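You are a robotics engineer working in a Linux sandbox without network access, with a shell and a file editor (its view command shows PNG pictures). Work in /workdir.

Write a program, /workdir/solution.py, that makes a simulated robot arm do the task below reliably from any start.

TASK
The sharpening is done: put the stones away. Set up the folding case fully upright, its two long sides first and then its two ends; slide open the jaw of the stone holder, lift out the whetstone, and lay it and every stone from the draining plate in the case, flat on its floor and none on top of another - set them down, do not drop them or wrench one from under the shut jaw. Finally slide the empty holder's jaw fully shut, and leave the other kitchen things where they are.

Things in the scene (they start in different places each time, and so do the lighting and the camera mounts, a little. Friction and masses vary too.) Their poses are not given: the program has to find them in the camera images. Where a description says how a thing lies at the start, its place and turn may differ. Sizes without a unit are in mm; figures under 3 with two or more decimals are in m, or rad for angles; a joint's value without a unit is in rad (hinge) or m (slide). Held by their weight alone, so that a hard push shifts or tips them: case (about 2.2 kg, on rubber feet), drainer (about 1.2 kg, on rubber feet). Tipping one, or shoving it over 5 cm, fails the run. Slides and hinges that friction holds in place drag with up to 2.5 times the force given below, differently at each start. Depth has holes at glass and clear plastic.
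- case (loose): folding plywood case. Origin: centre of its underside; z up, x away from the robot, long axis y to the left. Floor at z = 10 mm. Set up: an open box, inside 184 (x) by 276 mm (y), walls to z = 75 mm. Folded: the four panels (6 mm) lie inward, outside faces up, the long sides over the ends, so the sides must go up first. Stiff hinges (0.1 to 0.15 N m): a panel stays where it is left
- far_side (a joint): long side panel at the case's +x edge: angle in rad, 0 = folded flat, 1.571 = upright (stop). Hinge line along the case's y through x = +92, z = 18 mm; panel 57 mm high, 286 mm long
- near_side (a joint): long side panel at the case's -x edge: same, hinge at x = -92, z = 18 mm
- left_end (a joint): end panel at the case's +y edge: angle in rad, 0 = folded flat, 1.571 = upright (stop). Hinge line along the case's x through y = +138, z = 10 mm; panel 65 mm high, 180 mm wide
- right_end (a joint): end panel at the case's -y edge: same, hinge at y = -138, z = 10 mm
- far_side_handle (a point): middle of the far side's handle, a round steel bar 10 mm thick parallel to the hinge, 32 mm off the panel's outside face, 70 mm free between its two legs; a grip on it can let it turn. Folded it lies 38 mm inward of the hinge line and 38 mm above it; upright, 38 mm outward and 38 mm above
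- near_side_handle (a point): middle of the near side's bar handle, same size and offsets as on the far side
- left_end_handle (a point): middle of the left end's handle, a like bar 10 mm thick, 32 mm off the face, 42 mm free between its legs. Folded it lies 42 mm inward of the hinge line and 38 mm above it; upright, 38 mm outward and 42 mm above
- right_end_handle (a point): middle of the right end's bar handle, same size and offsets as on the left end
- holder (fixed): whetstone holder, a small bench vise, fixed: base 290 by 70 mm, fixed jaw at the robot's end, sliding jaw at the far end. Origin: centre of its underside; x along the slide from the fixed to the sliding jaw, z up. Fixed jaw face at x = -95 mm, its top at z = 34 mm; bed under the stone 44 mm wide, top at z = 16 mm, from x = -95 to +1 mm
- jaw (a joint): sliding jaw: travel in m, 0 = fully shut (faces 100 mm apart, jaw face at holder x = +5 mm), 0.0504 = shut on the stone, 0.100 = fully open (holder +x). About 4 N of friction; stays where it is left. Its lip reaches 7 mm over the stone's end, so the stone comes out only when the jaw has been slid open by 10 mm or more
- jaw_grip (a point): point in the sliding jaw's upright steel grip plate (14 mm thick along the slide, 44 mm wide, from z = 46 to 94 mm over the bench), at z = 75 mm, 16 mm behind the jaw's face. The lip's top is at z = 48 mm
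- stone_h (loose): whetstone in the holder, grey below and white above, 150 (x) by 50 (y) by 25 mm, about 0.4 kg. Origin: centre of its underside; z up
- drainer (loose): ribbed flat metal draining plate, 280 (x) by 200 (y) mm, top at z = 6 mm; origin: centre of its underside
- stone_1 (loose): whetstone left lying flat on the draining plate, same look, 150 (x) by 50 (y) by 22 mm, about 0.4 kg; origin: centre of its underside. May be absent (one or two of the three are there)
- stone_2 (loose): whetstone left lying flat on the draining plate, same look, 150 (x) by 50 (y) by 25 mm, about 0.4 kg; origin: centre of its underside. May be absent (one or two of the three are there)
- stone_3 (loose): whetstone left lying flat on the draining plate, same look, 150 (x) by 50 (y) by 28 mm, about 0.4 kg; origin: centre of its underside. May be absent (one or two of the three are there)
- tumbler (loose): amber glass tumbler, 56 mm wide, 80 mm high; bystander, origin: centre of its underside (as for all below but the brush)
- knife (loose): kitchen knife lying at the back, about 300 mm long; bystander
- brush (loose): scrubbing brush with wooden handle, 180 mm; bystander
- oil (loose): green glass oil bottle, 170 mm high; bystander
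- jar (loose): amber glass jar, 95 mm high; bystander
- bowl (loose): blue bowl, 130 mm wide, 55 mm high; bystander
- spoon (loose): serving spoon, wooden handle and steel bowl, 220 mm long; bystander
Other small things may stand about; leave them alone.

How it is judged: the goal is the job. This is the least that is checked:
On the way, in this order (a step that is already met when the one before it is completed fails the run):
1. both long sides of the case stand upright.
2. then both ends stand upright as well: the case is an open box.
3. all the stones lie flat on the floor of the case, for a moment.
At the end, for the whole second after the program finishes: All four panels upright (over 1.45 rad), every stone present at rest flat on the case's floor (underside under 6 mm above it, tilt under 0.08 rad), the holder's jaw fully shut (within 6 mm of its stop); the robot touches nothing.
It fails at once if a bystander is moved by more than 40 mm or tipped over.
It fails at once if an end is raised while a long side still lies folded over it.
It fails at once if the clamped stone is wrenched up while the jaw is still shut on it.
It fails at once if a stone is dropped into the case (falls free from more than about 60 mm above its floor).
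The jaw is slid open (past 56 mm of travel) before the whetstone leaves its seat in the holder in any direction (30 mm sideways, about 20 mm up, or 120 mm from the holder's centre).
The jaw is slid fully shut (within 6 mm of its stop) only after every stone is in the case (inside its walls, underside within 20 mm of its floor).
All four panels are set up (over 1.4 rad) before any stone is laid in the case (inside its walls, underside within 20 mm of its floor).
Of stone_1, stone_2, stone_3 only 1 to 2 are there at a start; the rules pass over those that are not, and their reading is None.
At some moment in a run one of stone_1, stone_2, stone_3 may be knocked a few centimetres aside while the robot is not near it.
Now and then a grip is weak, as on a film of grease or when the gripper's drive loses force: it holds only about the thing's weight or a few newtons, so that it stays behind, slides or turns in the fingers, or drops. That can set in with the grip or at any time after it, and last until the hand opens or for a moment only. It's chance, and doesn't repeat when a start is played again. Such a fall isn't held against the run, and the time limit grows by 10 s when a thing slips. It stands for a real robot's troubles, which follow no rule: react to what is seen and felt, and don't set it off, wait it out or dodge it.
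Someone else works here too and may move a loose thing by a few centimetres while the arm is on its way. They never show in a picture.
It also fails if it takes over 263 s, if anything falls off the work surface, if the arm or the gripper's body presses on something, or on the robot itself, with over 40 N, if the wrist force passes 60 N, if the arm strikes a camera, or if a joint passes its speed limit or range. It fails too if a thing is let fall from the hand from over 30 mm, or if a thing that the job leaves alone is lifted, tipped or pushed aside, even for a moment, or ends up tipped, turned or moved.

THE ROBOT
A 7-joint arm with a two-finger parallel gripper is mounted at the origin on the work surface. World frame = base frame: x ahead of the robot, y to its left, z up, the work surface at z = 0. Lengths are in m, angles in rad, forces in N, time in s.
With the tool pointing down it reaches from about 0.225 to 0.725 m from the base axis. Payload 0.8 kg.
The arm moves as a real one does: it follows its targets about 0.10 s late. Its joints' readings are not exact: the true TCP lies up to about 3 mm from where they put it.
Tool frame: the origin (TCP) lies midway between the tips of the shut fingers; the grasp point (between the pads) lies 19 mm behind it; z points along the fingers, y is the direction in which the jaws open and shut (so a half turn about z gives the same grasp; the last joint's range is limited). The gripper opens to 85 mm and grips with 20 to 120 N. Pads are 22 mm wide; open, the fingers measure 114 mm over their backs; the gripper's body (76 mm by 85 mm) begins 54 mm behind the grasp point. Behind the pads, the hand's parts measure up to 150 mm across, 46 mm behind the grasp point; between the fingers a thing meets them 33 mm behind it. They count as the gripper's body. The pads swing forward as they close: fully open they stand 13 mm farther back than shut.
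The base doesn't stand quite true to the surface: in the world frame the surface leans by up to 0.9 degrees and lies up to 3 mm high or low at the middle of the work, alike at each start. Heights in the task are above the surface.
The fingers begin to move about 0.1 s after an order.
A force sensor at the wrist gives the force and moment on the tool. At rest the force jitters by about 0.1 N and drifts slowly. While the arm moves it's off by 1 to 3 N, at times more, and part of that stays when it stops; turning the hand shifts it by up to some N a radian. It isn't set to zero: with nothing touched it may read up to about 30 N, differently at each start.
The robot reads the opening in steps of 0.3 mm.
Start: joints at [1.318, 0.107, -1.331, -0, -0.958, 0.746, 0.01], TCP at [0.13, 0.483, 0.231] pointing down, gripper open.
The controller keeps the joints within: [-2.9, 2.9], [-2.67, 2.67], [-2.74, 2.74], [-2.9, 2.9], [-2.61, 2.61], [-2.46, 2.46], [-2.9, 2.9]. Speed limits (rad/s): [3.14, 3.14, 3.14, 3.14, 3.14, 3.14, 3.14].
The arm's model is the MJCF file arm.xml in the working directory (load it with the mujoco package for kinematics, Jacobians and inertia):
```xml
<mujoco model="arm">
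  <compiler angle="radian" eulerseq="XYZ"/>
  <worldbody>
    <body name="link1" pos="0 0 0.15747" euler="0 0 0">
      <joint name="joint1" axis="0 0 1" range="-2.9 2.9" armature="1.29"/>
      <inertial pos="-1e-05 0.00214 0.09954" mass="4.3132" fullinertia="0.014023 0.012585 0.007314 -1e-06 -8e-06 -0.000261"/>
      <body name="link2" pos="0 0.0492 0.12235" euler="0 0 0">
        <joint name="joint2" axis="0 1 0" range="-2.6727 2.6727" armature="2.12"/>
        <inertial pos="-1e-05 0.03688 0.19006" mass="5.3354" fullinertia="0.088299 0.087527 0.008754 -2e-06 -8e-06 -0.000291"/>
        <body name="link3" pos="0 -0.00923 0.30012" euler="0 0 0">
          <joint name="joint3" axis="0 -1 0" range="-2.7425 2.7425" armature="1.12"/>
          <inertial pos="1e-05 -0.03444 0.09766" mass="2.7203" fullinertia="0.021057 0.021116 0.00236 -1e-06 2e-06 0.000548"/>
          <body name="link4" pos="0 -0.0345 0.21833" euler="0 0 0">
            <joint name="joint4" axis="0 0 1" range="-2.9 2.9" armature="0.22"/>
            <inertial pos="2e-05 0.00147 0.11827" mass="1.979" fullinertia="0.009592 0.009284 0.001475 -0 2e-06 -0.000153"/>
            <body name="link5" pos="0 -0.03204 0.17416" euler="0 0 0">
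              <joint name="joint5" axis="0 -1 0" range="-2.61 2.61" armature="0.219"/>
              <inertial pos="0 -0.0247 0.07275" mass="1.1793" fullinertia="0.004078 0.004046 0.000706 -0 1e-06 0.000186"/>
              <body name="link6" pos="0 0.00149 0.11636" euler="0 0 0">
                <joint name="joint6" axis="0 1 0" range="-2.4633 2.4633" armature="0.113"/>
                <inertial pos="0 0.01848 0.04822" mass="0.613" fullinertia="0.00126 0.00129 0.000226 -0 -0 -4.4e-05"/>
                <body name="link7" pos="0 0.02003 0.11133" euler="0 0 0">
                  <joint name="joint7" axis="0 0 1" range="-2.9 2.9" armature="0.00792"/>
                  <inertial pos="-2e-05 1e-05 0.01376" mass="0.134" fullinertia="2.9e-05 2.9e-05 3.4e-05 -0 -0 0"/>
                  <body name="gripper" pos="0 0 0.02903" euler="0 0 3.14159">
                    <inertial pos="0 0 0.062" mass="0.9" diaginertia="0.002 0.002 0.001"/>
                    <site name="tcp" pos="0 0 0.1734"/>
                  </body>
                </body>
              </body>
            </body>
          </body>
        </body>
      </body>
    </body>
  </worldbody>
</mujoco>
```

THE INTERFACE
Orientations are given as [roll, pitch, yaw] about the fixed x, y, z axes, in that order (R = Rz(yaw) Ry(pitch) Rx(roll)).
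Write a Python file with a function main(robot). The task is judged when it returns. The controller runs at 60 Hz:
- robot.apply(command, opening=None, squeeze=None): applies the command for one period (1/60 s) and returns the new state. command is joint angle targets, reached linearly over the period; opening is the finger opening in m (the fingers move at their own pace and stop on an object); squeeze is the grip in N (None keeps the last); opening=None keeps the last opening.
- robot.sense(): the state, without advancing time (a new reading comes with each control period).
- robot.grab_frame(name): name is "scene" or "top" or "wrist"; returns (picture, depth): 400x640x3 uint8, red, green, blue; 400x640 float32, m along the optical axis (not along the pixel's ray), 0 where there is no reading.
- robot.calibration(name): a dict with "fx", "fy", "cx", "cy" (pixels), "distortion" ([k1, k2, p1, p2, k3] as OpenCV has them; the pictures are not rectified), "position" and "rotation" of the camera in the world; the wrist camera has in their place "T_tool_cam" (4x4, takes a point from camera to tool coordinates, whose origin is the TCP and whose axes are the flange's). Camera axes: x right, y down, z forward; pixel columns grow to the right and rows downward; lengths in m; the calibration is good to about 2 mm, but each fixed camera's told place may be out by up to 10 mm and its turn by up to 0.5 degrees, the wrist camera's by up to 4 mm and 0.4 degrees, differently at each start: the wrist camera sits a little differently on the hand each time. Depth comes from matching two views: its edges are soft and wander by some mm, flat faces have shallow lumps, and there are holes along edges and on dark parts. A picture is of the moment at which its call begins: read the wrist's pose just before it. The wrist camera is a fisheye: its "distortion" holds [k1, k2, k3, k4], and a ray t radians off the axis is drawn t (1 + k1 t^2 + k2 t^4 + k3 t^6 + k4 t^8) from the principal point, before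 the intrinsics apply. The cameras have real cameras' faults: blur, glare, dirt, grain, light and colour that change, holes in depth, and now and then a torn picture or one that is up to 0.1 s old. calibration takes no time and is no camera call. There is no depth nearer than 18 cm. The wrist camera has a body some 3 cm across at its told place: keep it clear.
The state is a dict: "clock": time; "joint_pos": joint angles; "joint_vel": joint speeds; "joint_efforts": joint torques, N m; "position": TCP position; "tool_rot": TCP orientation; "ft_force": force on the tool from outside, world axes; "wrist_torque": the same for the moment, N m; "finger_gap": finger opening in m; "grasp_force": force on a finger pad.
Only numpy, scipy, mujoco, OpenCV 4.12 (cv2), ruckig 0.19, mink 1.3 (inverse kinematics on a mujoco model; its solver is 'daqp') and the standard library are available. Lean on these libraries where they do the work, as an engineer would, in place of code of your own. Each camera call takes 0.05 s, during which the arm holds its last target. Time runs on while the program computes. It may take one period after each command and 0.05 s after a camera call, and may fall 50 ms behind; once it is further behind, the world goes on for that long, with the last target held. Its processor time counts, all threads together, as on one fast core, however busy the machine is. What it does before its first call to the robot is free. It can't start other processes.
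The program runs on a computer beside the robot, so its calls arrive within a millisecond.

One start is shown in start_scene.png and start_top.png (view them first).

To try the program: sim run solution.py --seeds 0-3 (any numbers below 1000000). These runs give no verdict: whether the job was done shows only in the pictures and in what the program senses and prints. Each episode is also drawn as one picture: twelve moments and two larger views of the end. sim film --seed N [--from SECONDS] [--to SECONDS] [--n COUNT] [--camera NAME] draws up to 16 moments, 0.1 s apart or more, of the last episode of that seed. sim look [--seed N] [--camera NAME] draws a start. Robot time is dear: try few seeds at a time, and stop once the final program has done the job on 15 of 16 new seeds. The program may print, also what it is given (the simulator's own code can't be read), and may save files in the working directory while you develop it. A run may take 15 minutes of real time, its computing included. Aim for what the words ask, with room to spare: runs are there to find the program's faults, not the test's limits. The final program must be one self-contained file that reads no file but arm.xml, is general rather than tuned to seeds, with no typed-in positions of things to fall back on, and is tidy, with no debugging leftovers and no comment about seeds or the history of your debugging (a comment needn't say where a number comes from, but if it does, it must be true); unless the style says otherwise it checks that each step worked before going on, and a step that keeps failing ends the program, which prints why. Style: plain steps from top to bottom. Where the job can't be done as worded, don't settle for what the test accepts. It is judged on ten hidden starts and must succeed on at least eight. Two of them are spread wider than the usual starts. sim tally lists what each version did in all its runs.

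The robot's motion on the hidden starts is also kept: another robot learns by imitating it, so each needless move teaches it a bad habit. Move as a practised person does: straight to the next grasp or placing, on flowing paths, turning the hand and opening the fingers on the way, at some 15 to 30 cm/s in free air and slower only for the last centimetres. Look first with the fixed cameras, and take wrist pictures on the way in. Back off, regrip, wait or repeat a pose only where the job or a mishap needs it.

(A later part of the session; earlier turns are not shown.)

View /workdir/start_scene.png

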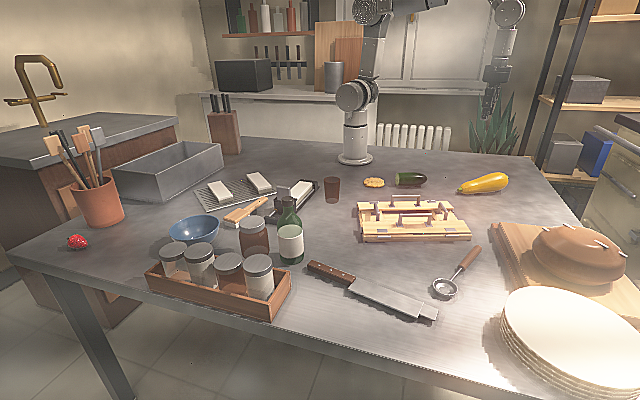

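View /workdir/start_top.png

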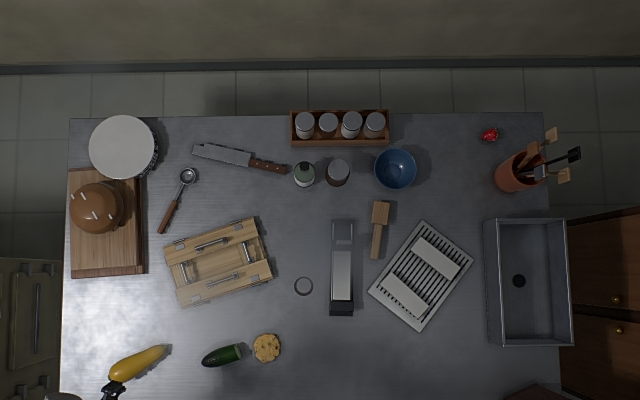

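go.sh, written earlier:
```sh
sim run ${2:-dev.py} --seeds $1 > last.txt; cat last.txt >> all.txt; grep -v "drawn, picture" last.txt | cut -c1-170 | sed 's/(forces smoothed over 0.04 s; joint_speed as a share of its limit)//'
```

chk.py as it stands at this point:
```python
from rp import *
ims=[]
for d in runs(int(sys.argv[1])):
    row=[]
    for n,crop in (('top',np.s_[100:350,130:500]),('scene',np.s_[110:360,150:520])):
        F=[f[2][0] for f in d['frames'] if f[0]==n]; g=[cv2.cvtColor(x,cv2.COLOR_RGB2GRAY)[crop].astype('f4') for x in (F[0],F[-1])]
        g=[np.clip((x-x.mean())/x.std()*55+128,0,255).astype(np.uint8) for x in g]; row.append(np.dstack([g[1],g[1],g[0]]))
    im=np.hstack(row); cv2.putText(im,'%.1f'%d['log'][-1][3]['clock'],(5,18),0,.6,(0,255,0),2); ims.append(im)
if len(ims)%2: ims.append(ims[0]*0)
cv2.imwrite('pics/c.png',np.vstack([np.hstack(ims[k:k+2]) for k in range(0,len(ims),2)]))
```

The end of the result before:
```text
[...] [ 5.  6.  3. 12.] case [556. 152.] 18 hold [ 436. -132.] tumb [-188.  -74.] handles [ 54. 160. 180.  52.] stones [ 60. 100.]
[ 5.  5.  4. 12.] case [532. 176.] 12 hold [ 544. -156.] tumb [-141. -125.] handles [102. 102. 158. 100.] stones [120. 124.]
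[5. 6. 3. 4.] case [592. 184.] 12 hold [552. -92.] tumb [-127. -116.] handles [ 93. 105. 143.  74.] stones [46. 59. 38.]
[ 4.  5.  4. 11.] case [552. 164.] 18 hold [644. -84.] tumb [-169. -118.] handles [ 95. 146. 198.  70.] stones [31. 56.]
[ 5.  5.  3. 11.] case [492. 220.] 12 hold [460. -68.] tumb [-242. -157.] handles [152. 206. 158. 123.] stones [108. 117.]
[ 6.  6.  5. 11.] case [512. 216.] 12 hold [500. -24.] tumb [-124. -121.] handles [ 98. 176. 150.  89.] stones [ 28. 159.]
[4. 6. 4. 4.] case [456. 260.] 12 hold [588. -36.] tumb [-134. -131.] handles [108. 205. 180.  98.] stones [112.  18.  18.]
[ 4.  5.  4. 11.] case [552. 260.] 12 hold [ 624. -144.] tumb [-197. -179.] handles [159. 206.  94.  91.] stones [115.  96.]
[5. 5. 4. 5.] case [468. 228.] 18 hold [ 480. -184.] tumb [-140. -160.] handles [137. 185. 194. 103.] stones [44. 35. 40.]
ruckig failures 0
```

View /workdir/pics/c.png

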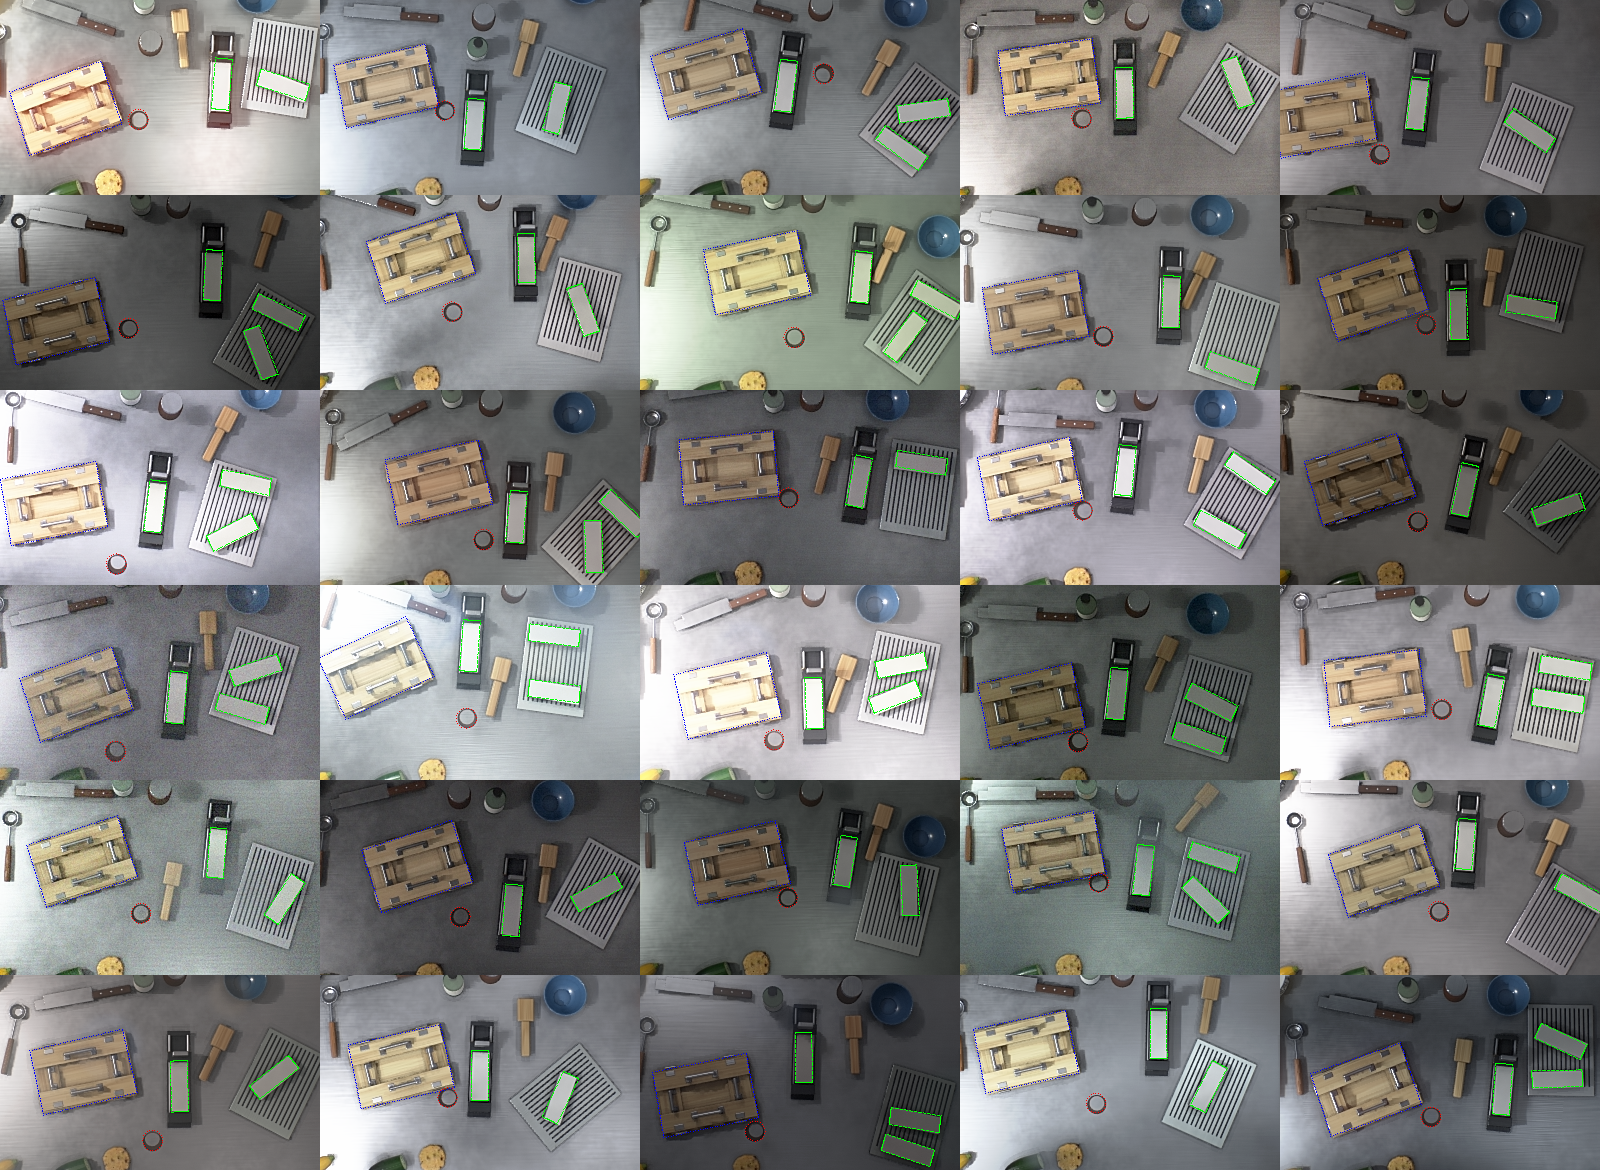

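```bash
cd /workdir; python -m pyflakes solution.py 2>/dev/null; md5sum solution.py; bash go.sh 200-207 solution.py | grep -v printed; grep -o "/workdir/pics/film.*png" last.txt > f1.txt
```

```text
e624856019affb6843b7afb96568fac9  solution.py
seed 200: ran (54.08 s, 0.14 s of it while the program computed)
  peaks : {'wrist_N': 14.53, 'joint_speed': 0.62}
    Done: 3 stones lie in the case and the jaw is shut.
seed 201: ran (51.63 s, 0.23 s of it while the program computed)
  peaks : {'wrist_N': 22.68, 'joint_speed': 0.6}; upsets: ['stone_2 knocked at 10.1 s']
    Done: 3 stones lie in the case and the jaw is shut.
seed 202: ran (45.72 s, 0.28 s of it while the program computed)
  peaks : {'wrist_N': 16.67, 'joint_speed': 0.61}; upsets: ['stone_2 knocked at 19.8 s']
    24.1 s, put_stone_away: the grip slipped
    Done: 2 stones lie in the case and the jaw is shut.
seed 203: ran (44.84 s, 0.24 s of it while the program computed)
  peaks : {'wrist_N': 21.33, 'joint_speed': 0.62}; upsets: ['case was moved 23 mm at 1.9 s', 'stone_3 kn
    Done: 2 stones lie in the case and the jaw is shut.
seed 204: ran (46.65 s, 0.27 s of it while the program computed)
  peaks : {'wrist_N': 21.27, 'joint_speed': 0.62}
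    33.0 s, put_stone_away: the grip slipped
    Done: 2 stones lie in the case and the jaw is shut.
seed 205: ran (44.42 s, 0.28 s of it while the program computed)
  peaks : {'wrist_N': 18.95, 'joint_speed': 0.63}; upsets: ['case was moved 21 mm at 1.8 s']
    Done: 2 stones lie in the case and the jaw is shut.
seed 206: ran (44.2 s, 0.18 s of it while the program computed)
  peaks : {'wrist_N': 22.48, 'joint_speed': 0.62}; upsets: ['case was moved 22 mm at 1.8 s']
    Done: 2 stones lie in the case and the jaw is shut.
seed 207: ran (58.66 s, 0.24 s of it while the program computed)
  peaks : {'wrist_N': 23.12, 'joint_speed': 0.62}; upsets: ['case was moved 16 mm at 1.4 s', 'stone_3 kn
    44.0 s, put_stone_away: the grip slipped
    Done: 3 stones lie in the case and the jaw is shut.
8 run
```

```bash
cd /workdir; bash go.sh 208-215 solution.py | grep -v printed; grep -A1 -E "^seed 20[37]: ran" all.txt | grep -o "upsets.*"; sim film --seed 200 --camera top --n 2 --from 0 --to 54; python -c "
import cv2,glob,os
f=max(glob.glob('pics/*.png'),key=os.path.getmtime); print(f,cv2.imread(f).shape)"
```

```text
seed 208: ran (42.98 s, 0.42 s of it while the program computed)
  peaks : {'wrist_N': 22.73, 'joint_speed': 0.62}; upsets: ['stone_3 knocked at 40.9 s']
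    Done: 2 stones lie in the case and the jaw is shut.
seed 209: ran (52.68 s, 0.27 s of it while the program computed)
  peaks : {'wrist_N': 20.92, 'joint_speed': 0.62}
    Done: 3 stones lie in the case and the jaw is shut.
seed 210: ran (51.63 s, 0.38 s of it while the program computed)
  peaks : {'wrist_N': 19.52, 'joint_speed': 0.62}; upsets: ['case was moved 23 mm at 2.0 s', 'stone_1 kn
    Done: 3 stones lie in the case and the jaw is shut.
seed 211: ran (43.15 s, 0.27 s of it while the program computed)
  peaks : {'wrist_N': 19.29, 'joint_speed': 0.61}; upsets: ['case was moved 22 mm at 1.9 s', 'stone_1 kn
    Done: 2 stones lie in the case and the jaw is shut.
seed 212: ran (42.75 s, 0.25 s of it while the program computed)
  peaks : {'wrist_N': 16.38, 'joint_speed': 0.6}
    Done: 2 stones lie in the case and the jaw is shut.
seed 213: ran (53.53 s, 0.19 s of it while the program computed)
  peaks : {'wrist_N': 21.95, 'joint_speed': 0.6}
    Done: 3 stones lie in the case and the jaw is shut.
seed 214: ran (44.26 s, 0.23 s of it while the program computed)
  peaks : {'wrist_N': 23.48, 'joint_speed': 0.62}; upsets: ['case was moved 24 mm at 1.5 s', 'stone_2 kn
    Done: 2 stones lie in the case and the jaw is shut.
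seed 215: ran (44.4 s, 0.23 s of it while the program computed)
  peaks : {'wrist_N': 21.64, 'joint_speed': 0.6}; upsets: ['case was moved 25 mm at 1.9 s', 'stone_3 kno
    Done: 2 stones lie in the case and the jaw is shut.
8 run
upsets: ['case was moved 23 mm at 1.9 s', 'stone_3 knocked at 24.0 s']
upsets: ['case was moved 16 mm at 1.4 s', 'stone_3 knocked at 52.4 s']
picture: /workdir/pics/part_0_200.png
pics/part_0_200.png (450, 1200, 3)
```

```bash
cd /workdir; cat > fin.py <<'E'
import re,subprocess,cv2,numpy as np
T=dict(re.findall(r'seed (2[01]\d): ran \(([\d.]+) s',open('all.txt').read())); A=[];B=[]
for s,t in sorted(T.items()):
    o=subprocess.run(f'sim film --seed {s} --camera top --n 2 --from 0 --to {t}'.split(),capture_output=True,text=True).stdout
    im=cv2.imread(o.split()[-1]); a,b=im[:,:600],im[:,600:]; c=np.s_[130:370,110:490]
    g=[cv2.cvtColor(x[c],cv2.COLOR_BGR2GRAY).astype('f4') for x in (a,b)]; g=[np.clip((x-x.mean())/x.std()*55+128,0,255).astype(np.uint8) for x in g]
    for L,x in ((A,b[c].copy()),(B,np.dstack([g[1],g[1],g[0]]))): cv2.putText(x,s,(5,18),0,.6,(0,255,0),2); L.append(x)
for L,n in ((A,'a'),(B,'b')): cv2.imwrite(f'pics/{n}.png',np.vstack([np.hstack(L[k:k+4]) for k in range(0,16,4)]))
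E
python fin.py; grep -A1 -E "^seed 2[01][0-9]: ran" all.txt | grep -o "upsets.*" | tr ',' '\n' | grep -oE "moved|knocked" | sort | uniq -c; sim tally
```

View /workdir/pics/a.png

View /workdir/pics/b.png

```text
      9 knocked
      8 moved
version 1, cap.py: 2 runs, on seeds 0-1; peak wrist force 1 N, highest fall 0 mm, largest shift of a thing to be left alone 0 mm
version 2, cap.py: 48 runs, on seeds 2-19,100-129; peak wrist force 1 N, highest fall 0 mm, largest shift of a thing to be left alone 0 mm
version 3, ex1.py: 1 runs, on seeds 3; peak wrist force 1 N, highest fall 0 mm, largest shift of a thing to be left alone 0 mm
version 4, dev.py: 14 runs, on seeds 2-3,5-13; peak wrist force 24 N, highest fall 2 mm, largest shift of a thing to be left alone 3 mm
version 5, dev.py: 18 runs, on seeds 14-27; peak wrist force 48 N, highest fall 105 mm, largest shift of a thing to be left alone 17 mm
version 6, solution.py as it stands: 16 runs, on seeds 200-215; peak wrist force 24 N, highest fall 0 mm, largest shift of a thing to be left alone 2 mm
```

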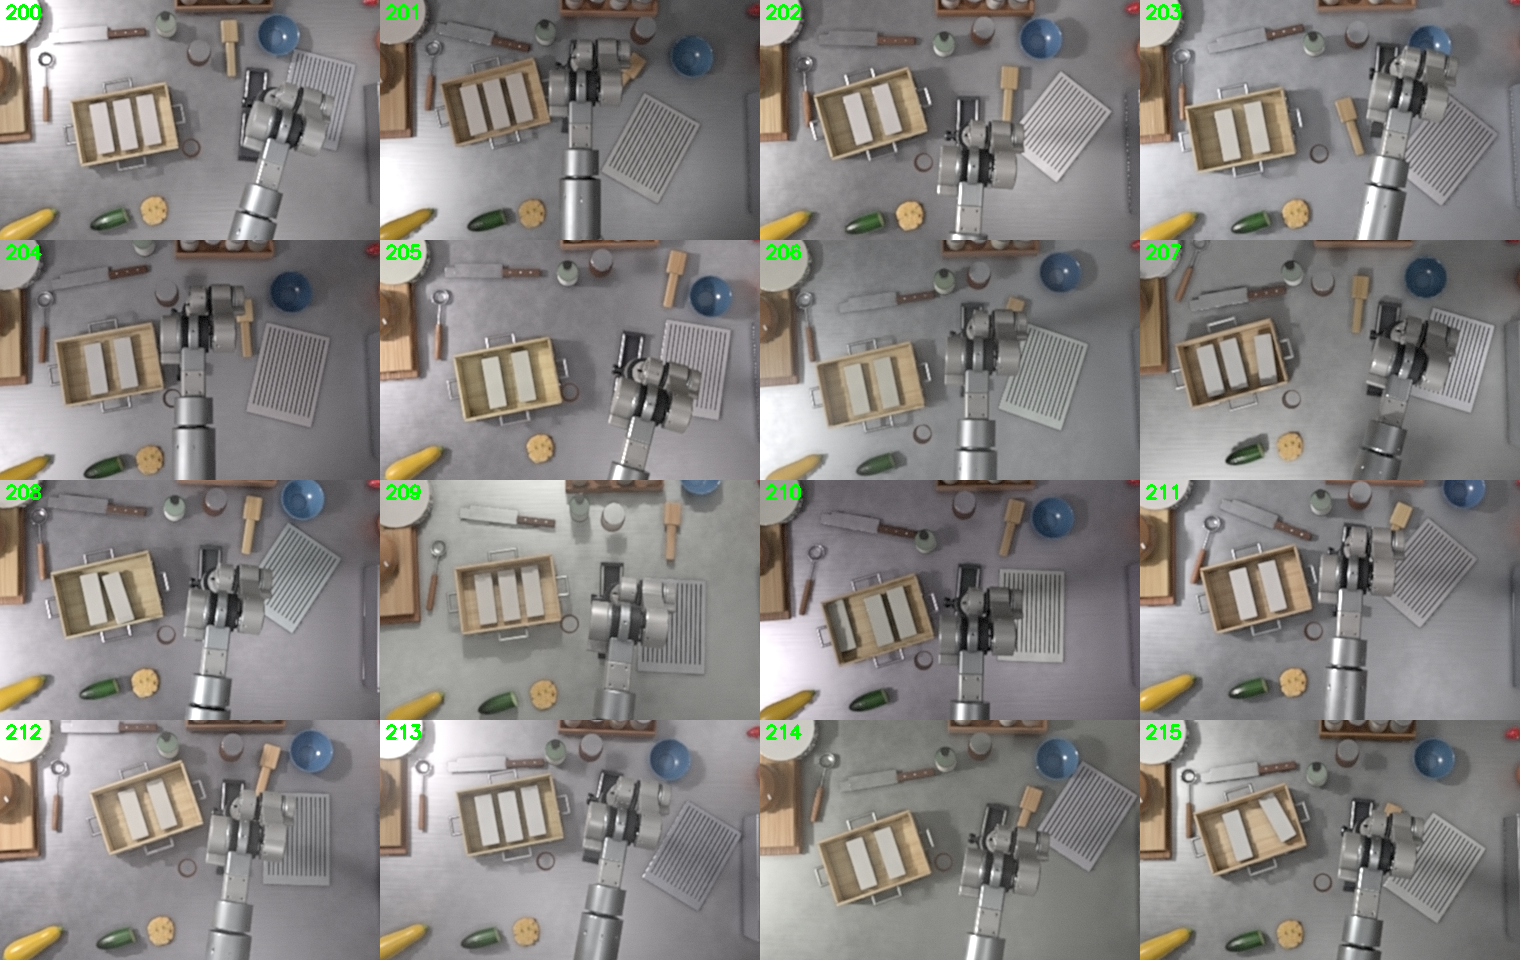

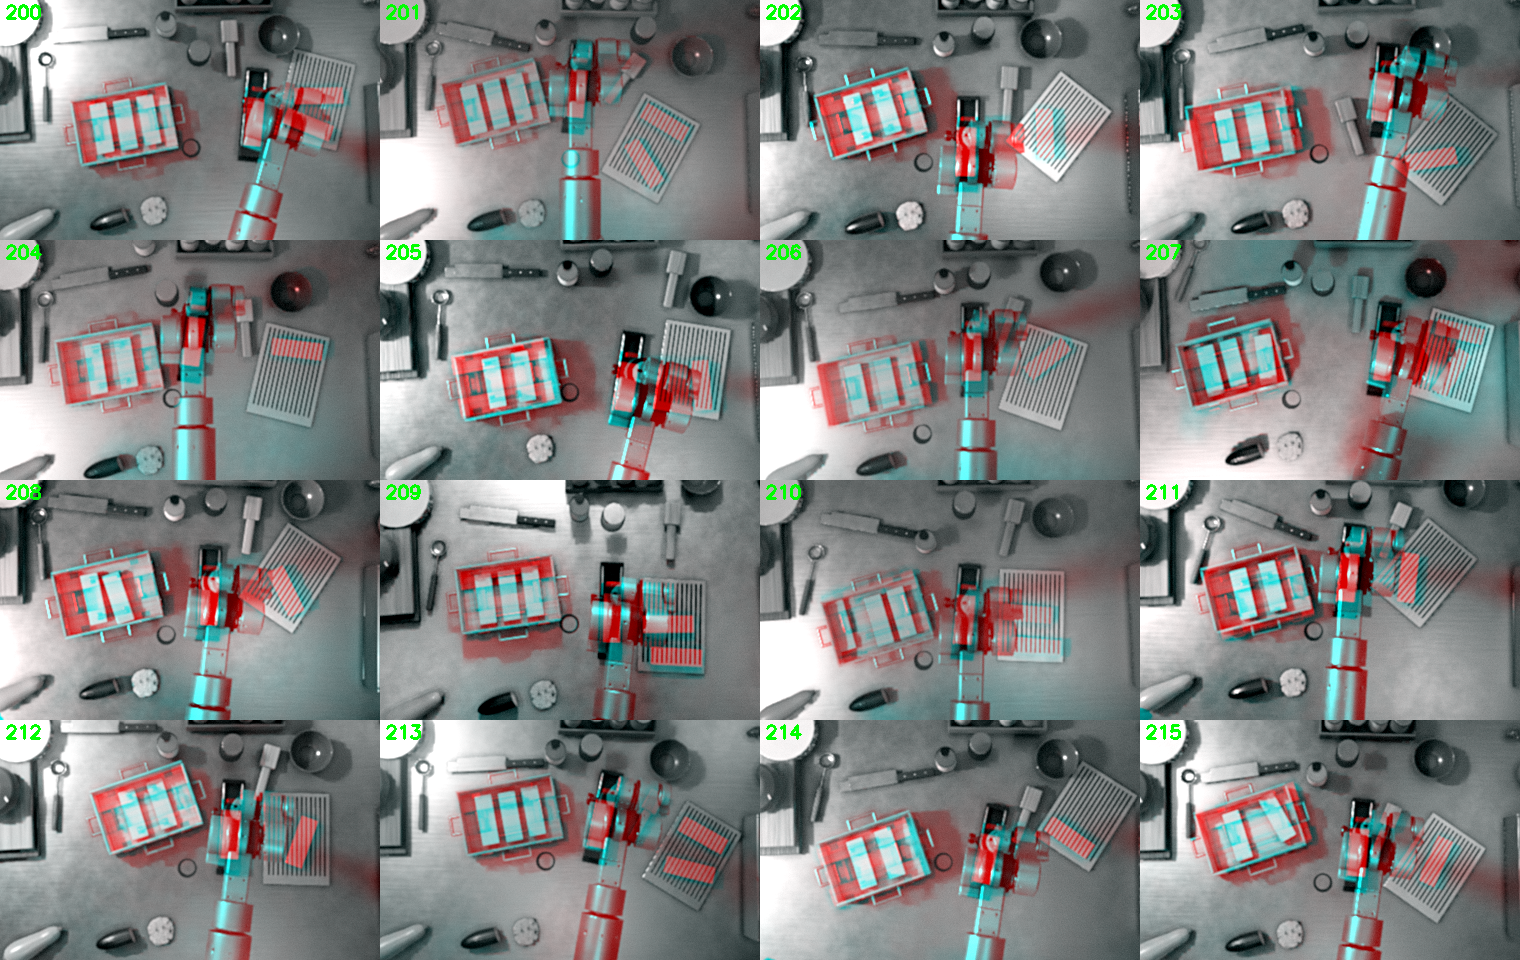

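```bash
cd /workdir; grep -A1 -E "^seed 21[05]: ran" all.txt | grep -o "upsets.*"; python - <<'E'
import subprocess,cv2,numpy as np
rows=[]
for s,t0,t1 in ((210,38,51.6),(215,36,44.4)):
    row=[]
    for cam,c in (('top',np.s_[200:330,140:310]),('scene',np.s_[170:300,330:500])):
        o=subprocess.run(f'sim film --seed {s} --camera {cam} --n 2 --from {t0} --to {t1}'.split(),capture_output=True,text=True).stdout
        im=cv2.imread(o.split()[-1]); row.append(cv2.resize(im[:,600:][c],None,fx=4,fy=4,interpolation=cv2.INTER_CUBIC))
    rows.append(np.hstack(row))
cv2.imwrite('pics/a.png',np.vstack(rows))
E
sed -i 's/for d in runs(int(sys.argv\[1\])):/for d in runs(int(sys.argv[1]))[:8]:/' chk.py; python chk.py 18
```

View /workdir/pics/a.png

View /workdir/pics/c.png

```text
upsets: ['case was moved 23 mm at 2.0 s', 'stone_1 knocked at 39.6 s']
upsets: ['case was moved 25 mm at 1.9 s', 'stone_3 knocked at 38.7 s']
```

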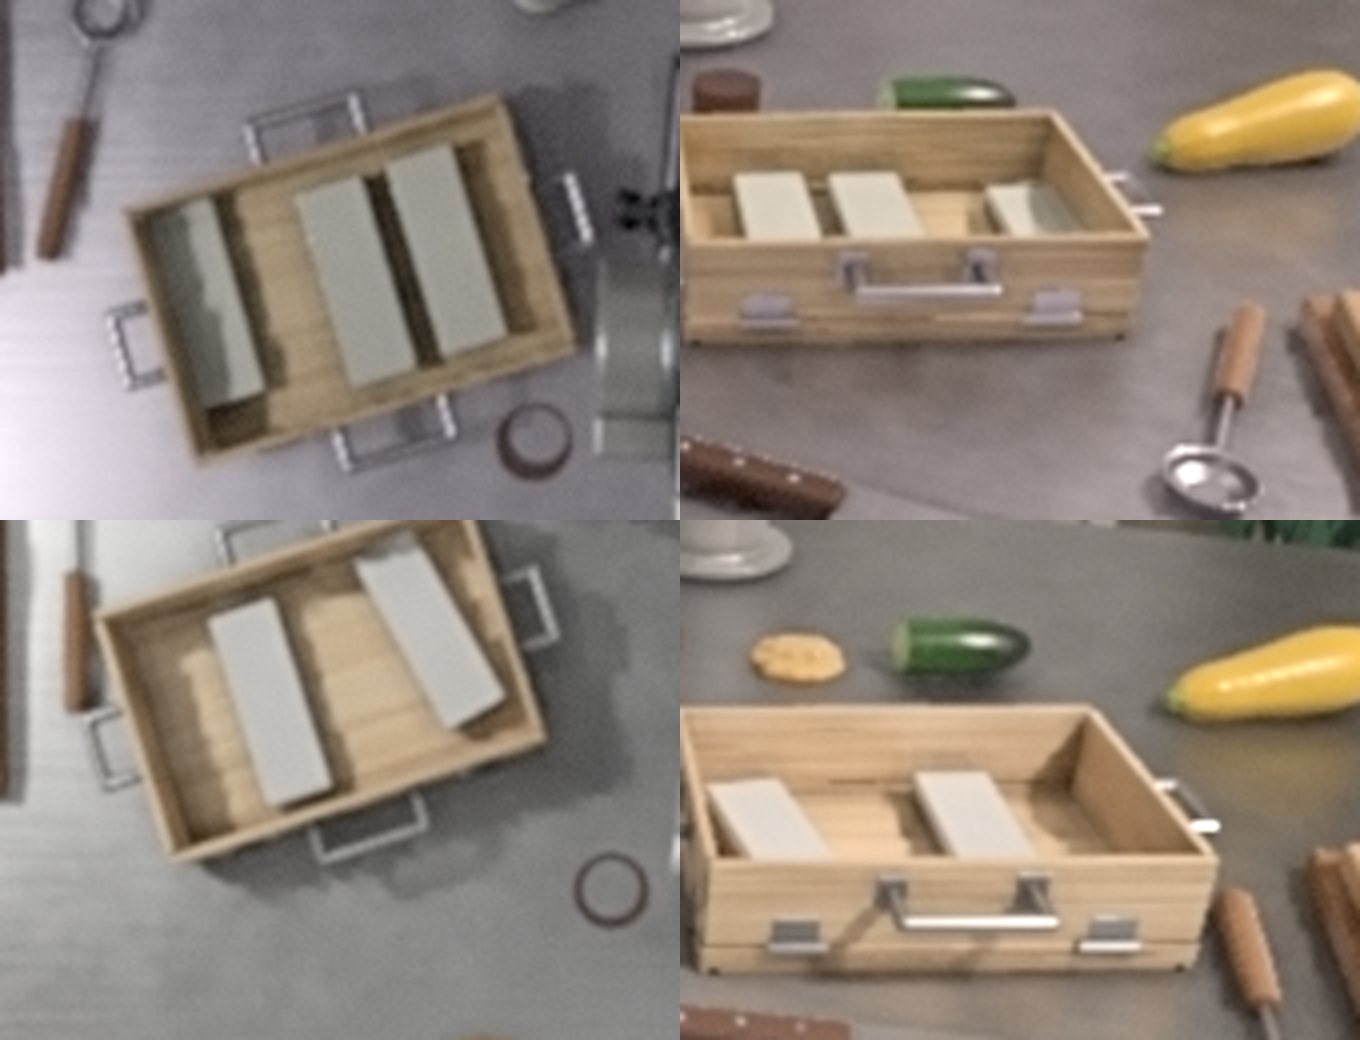

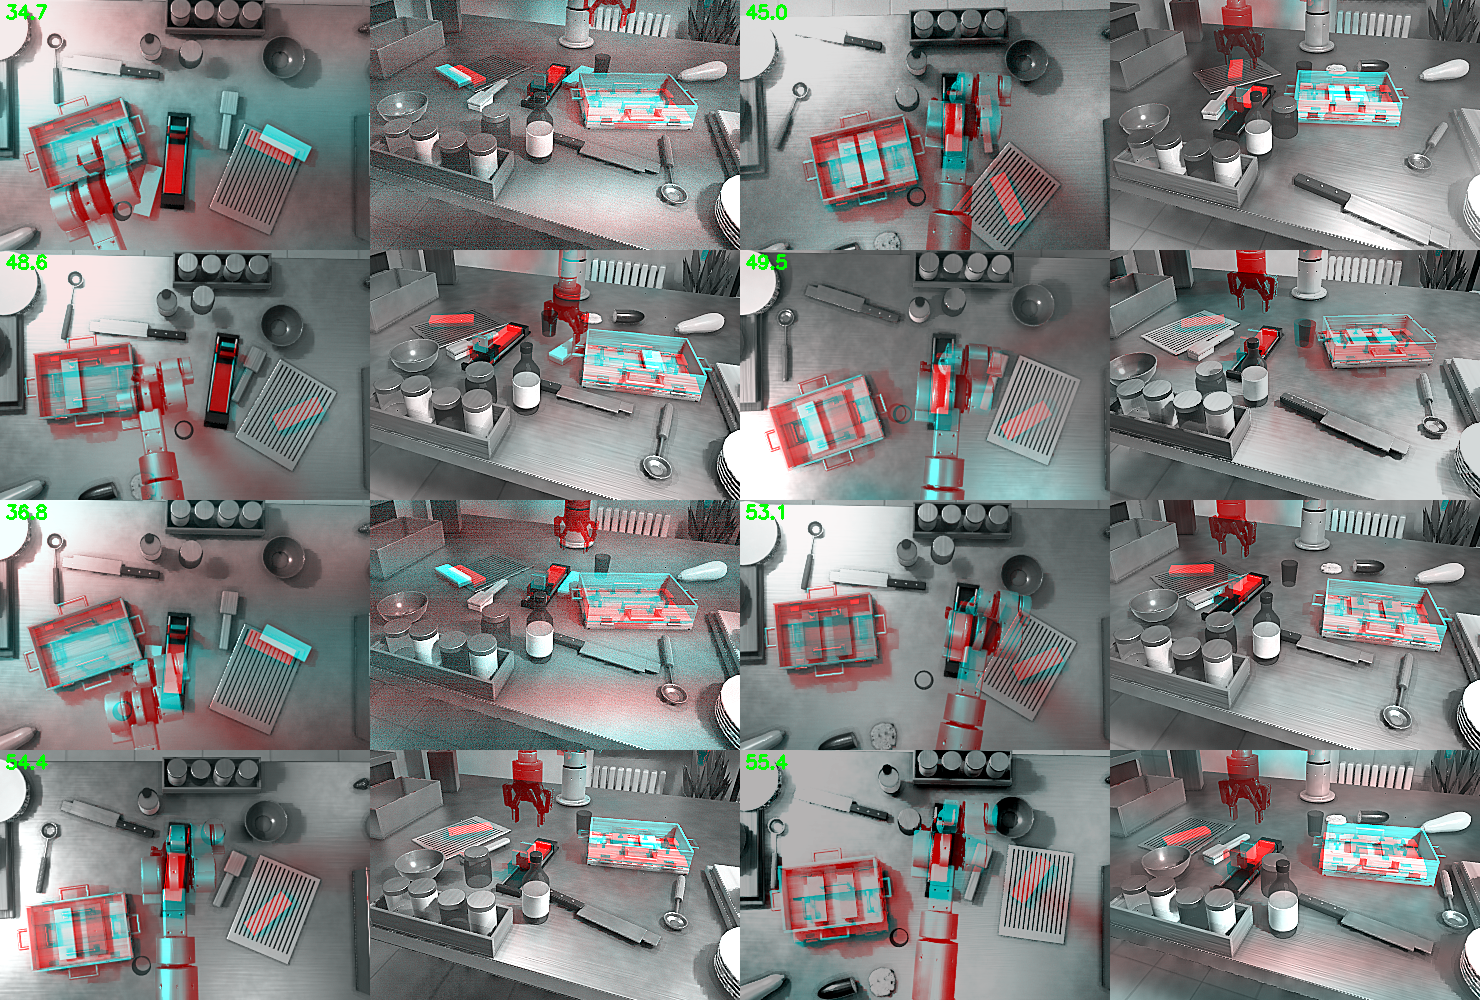

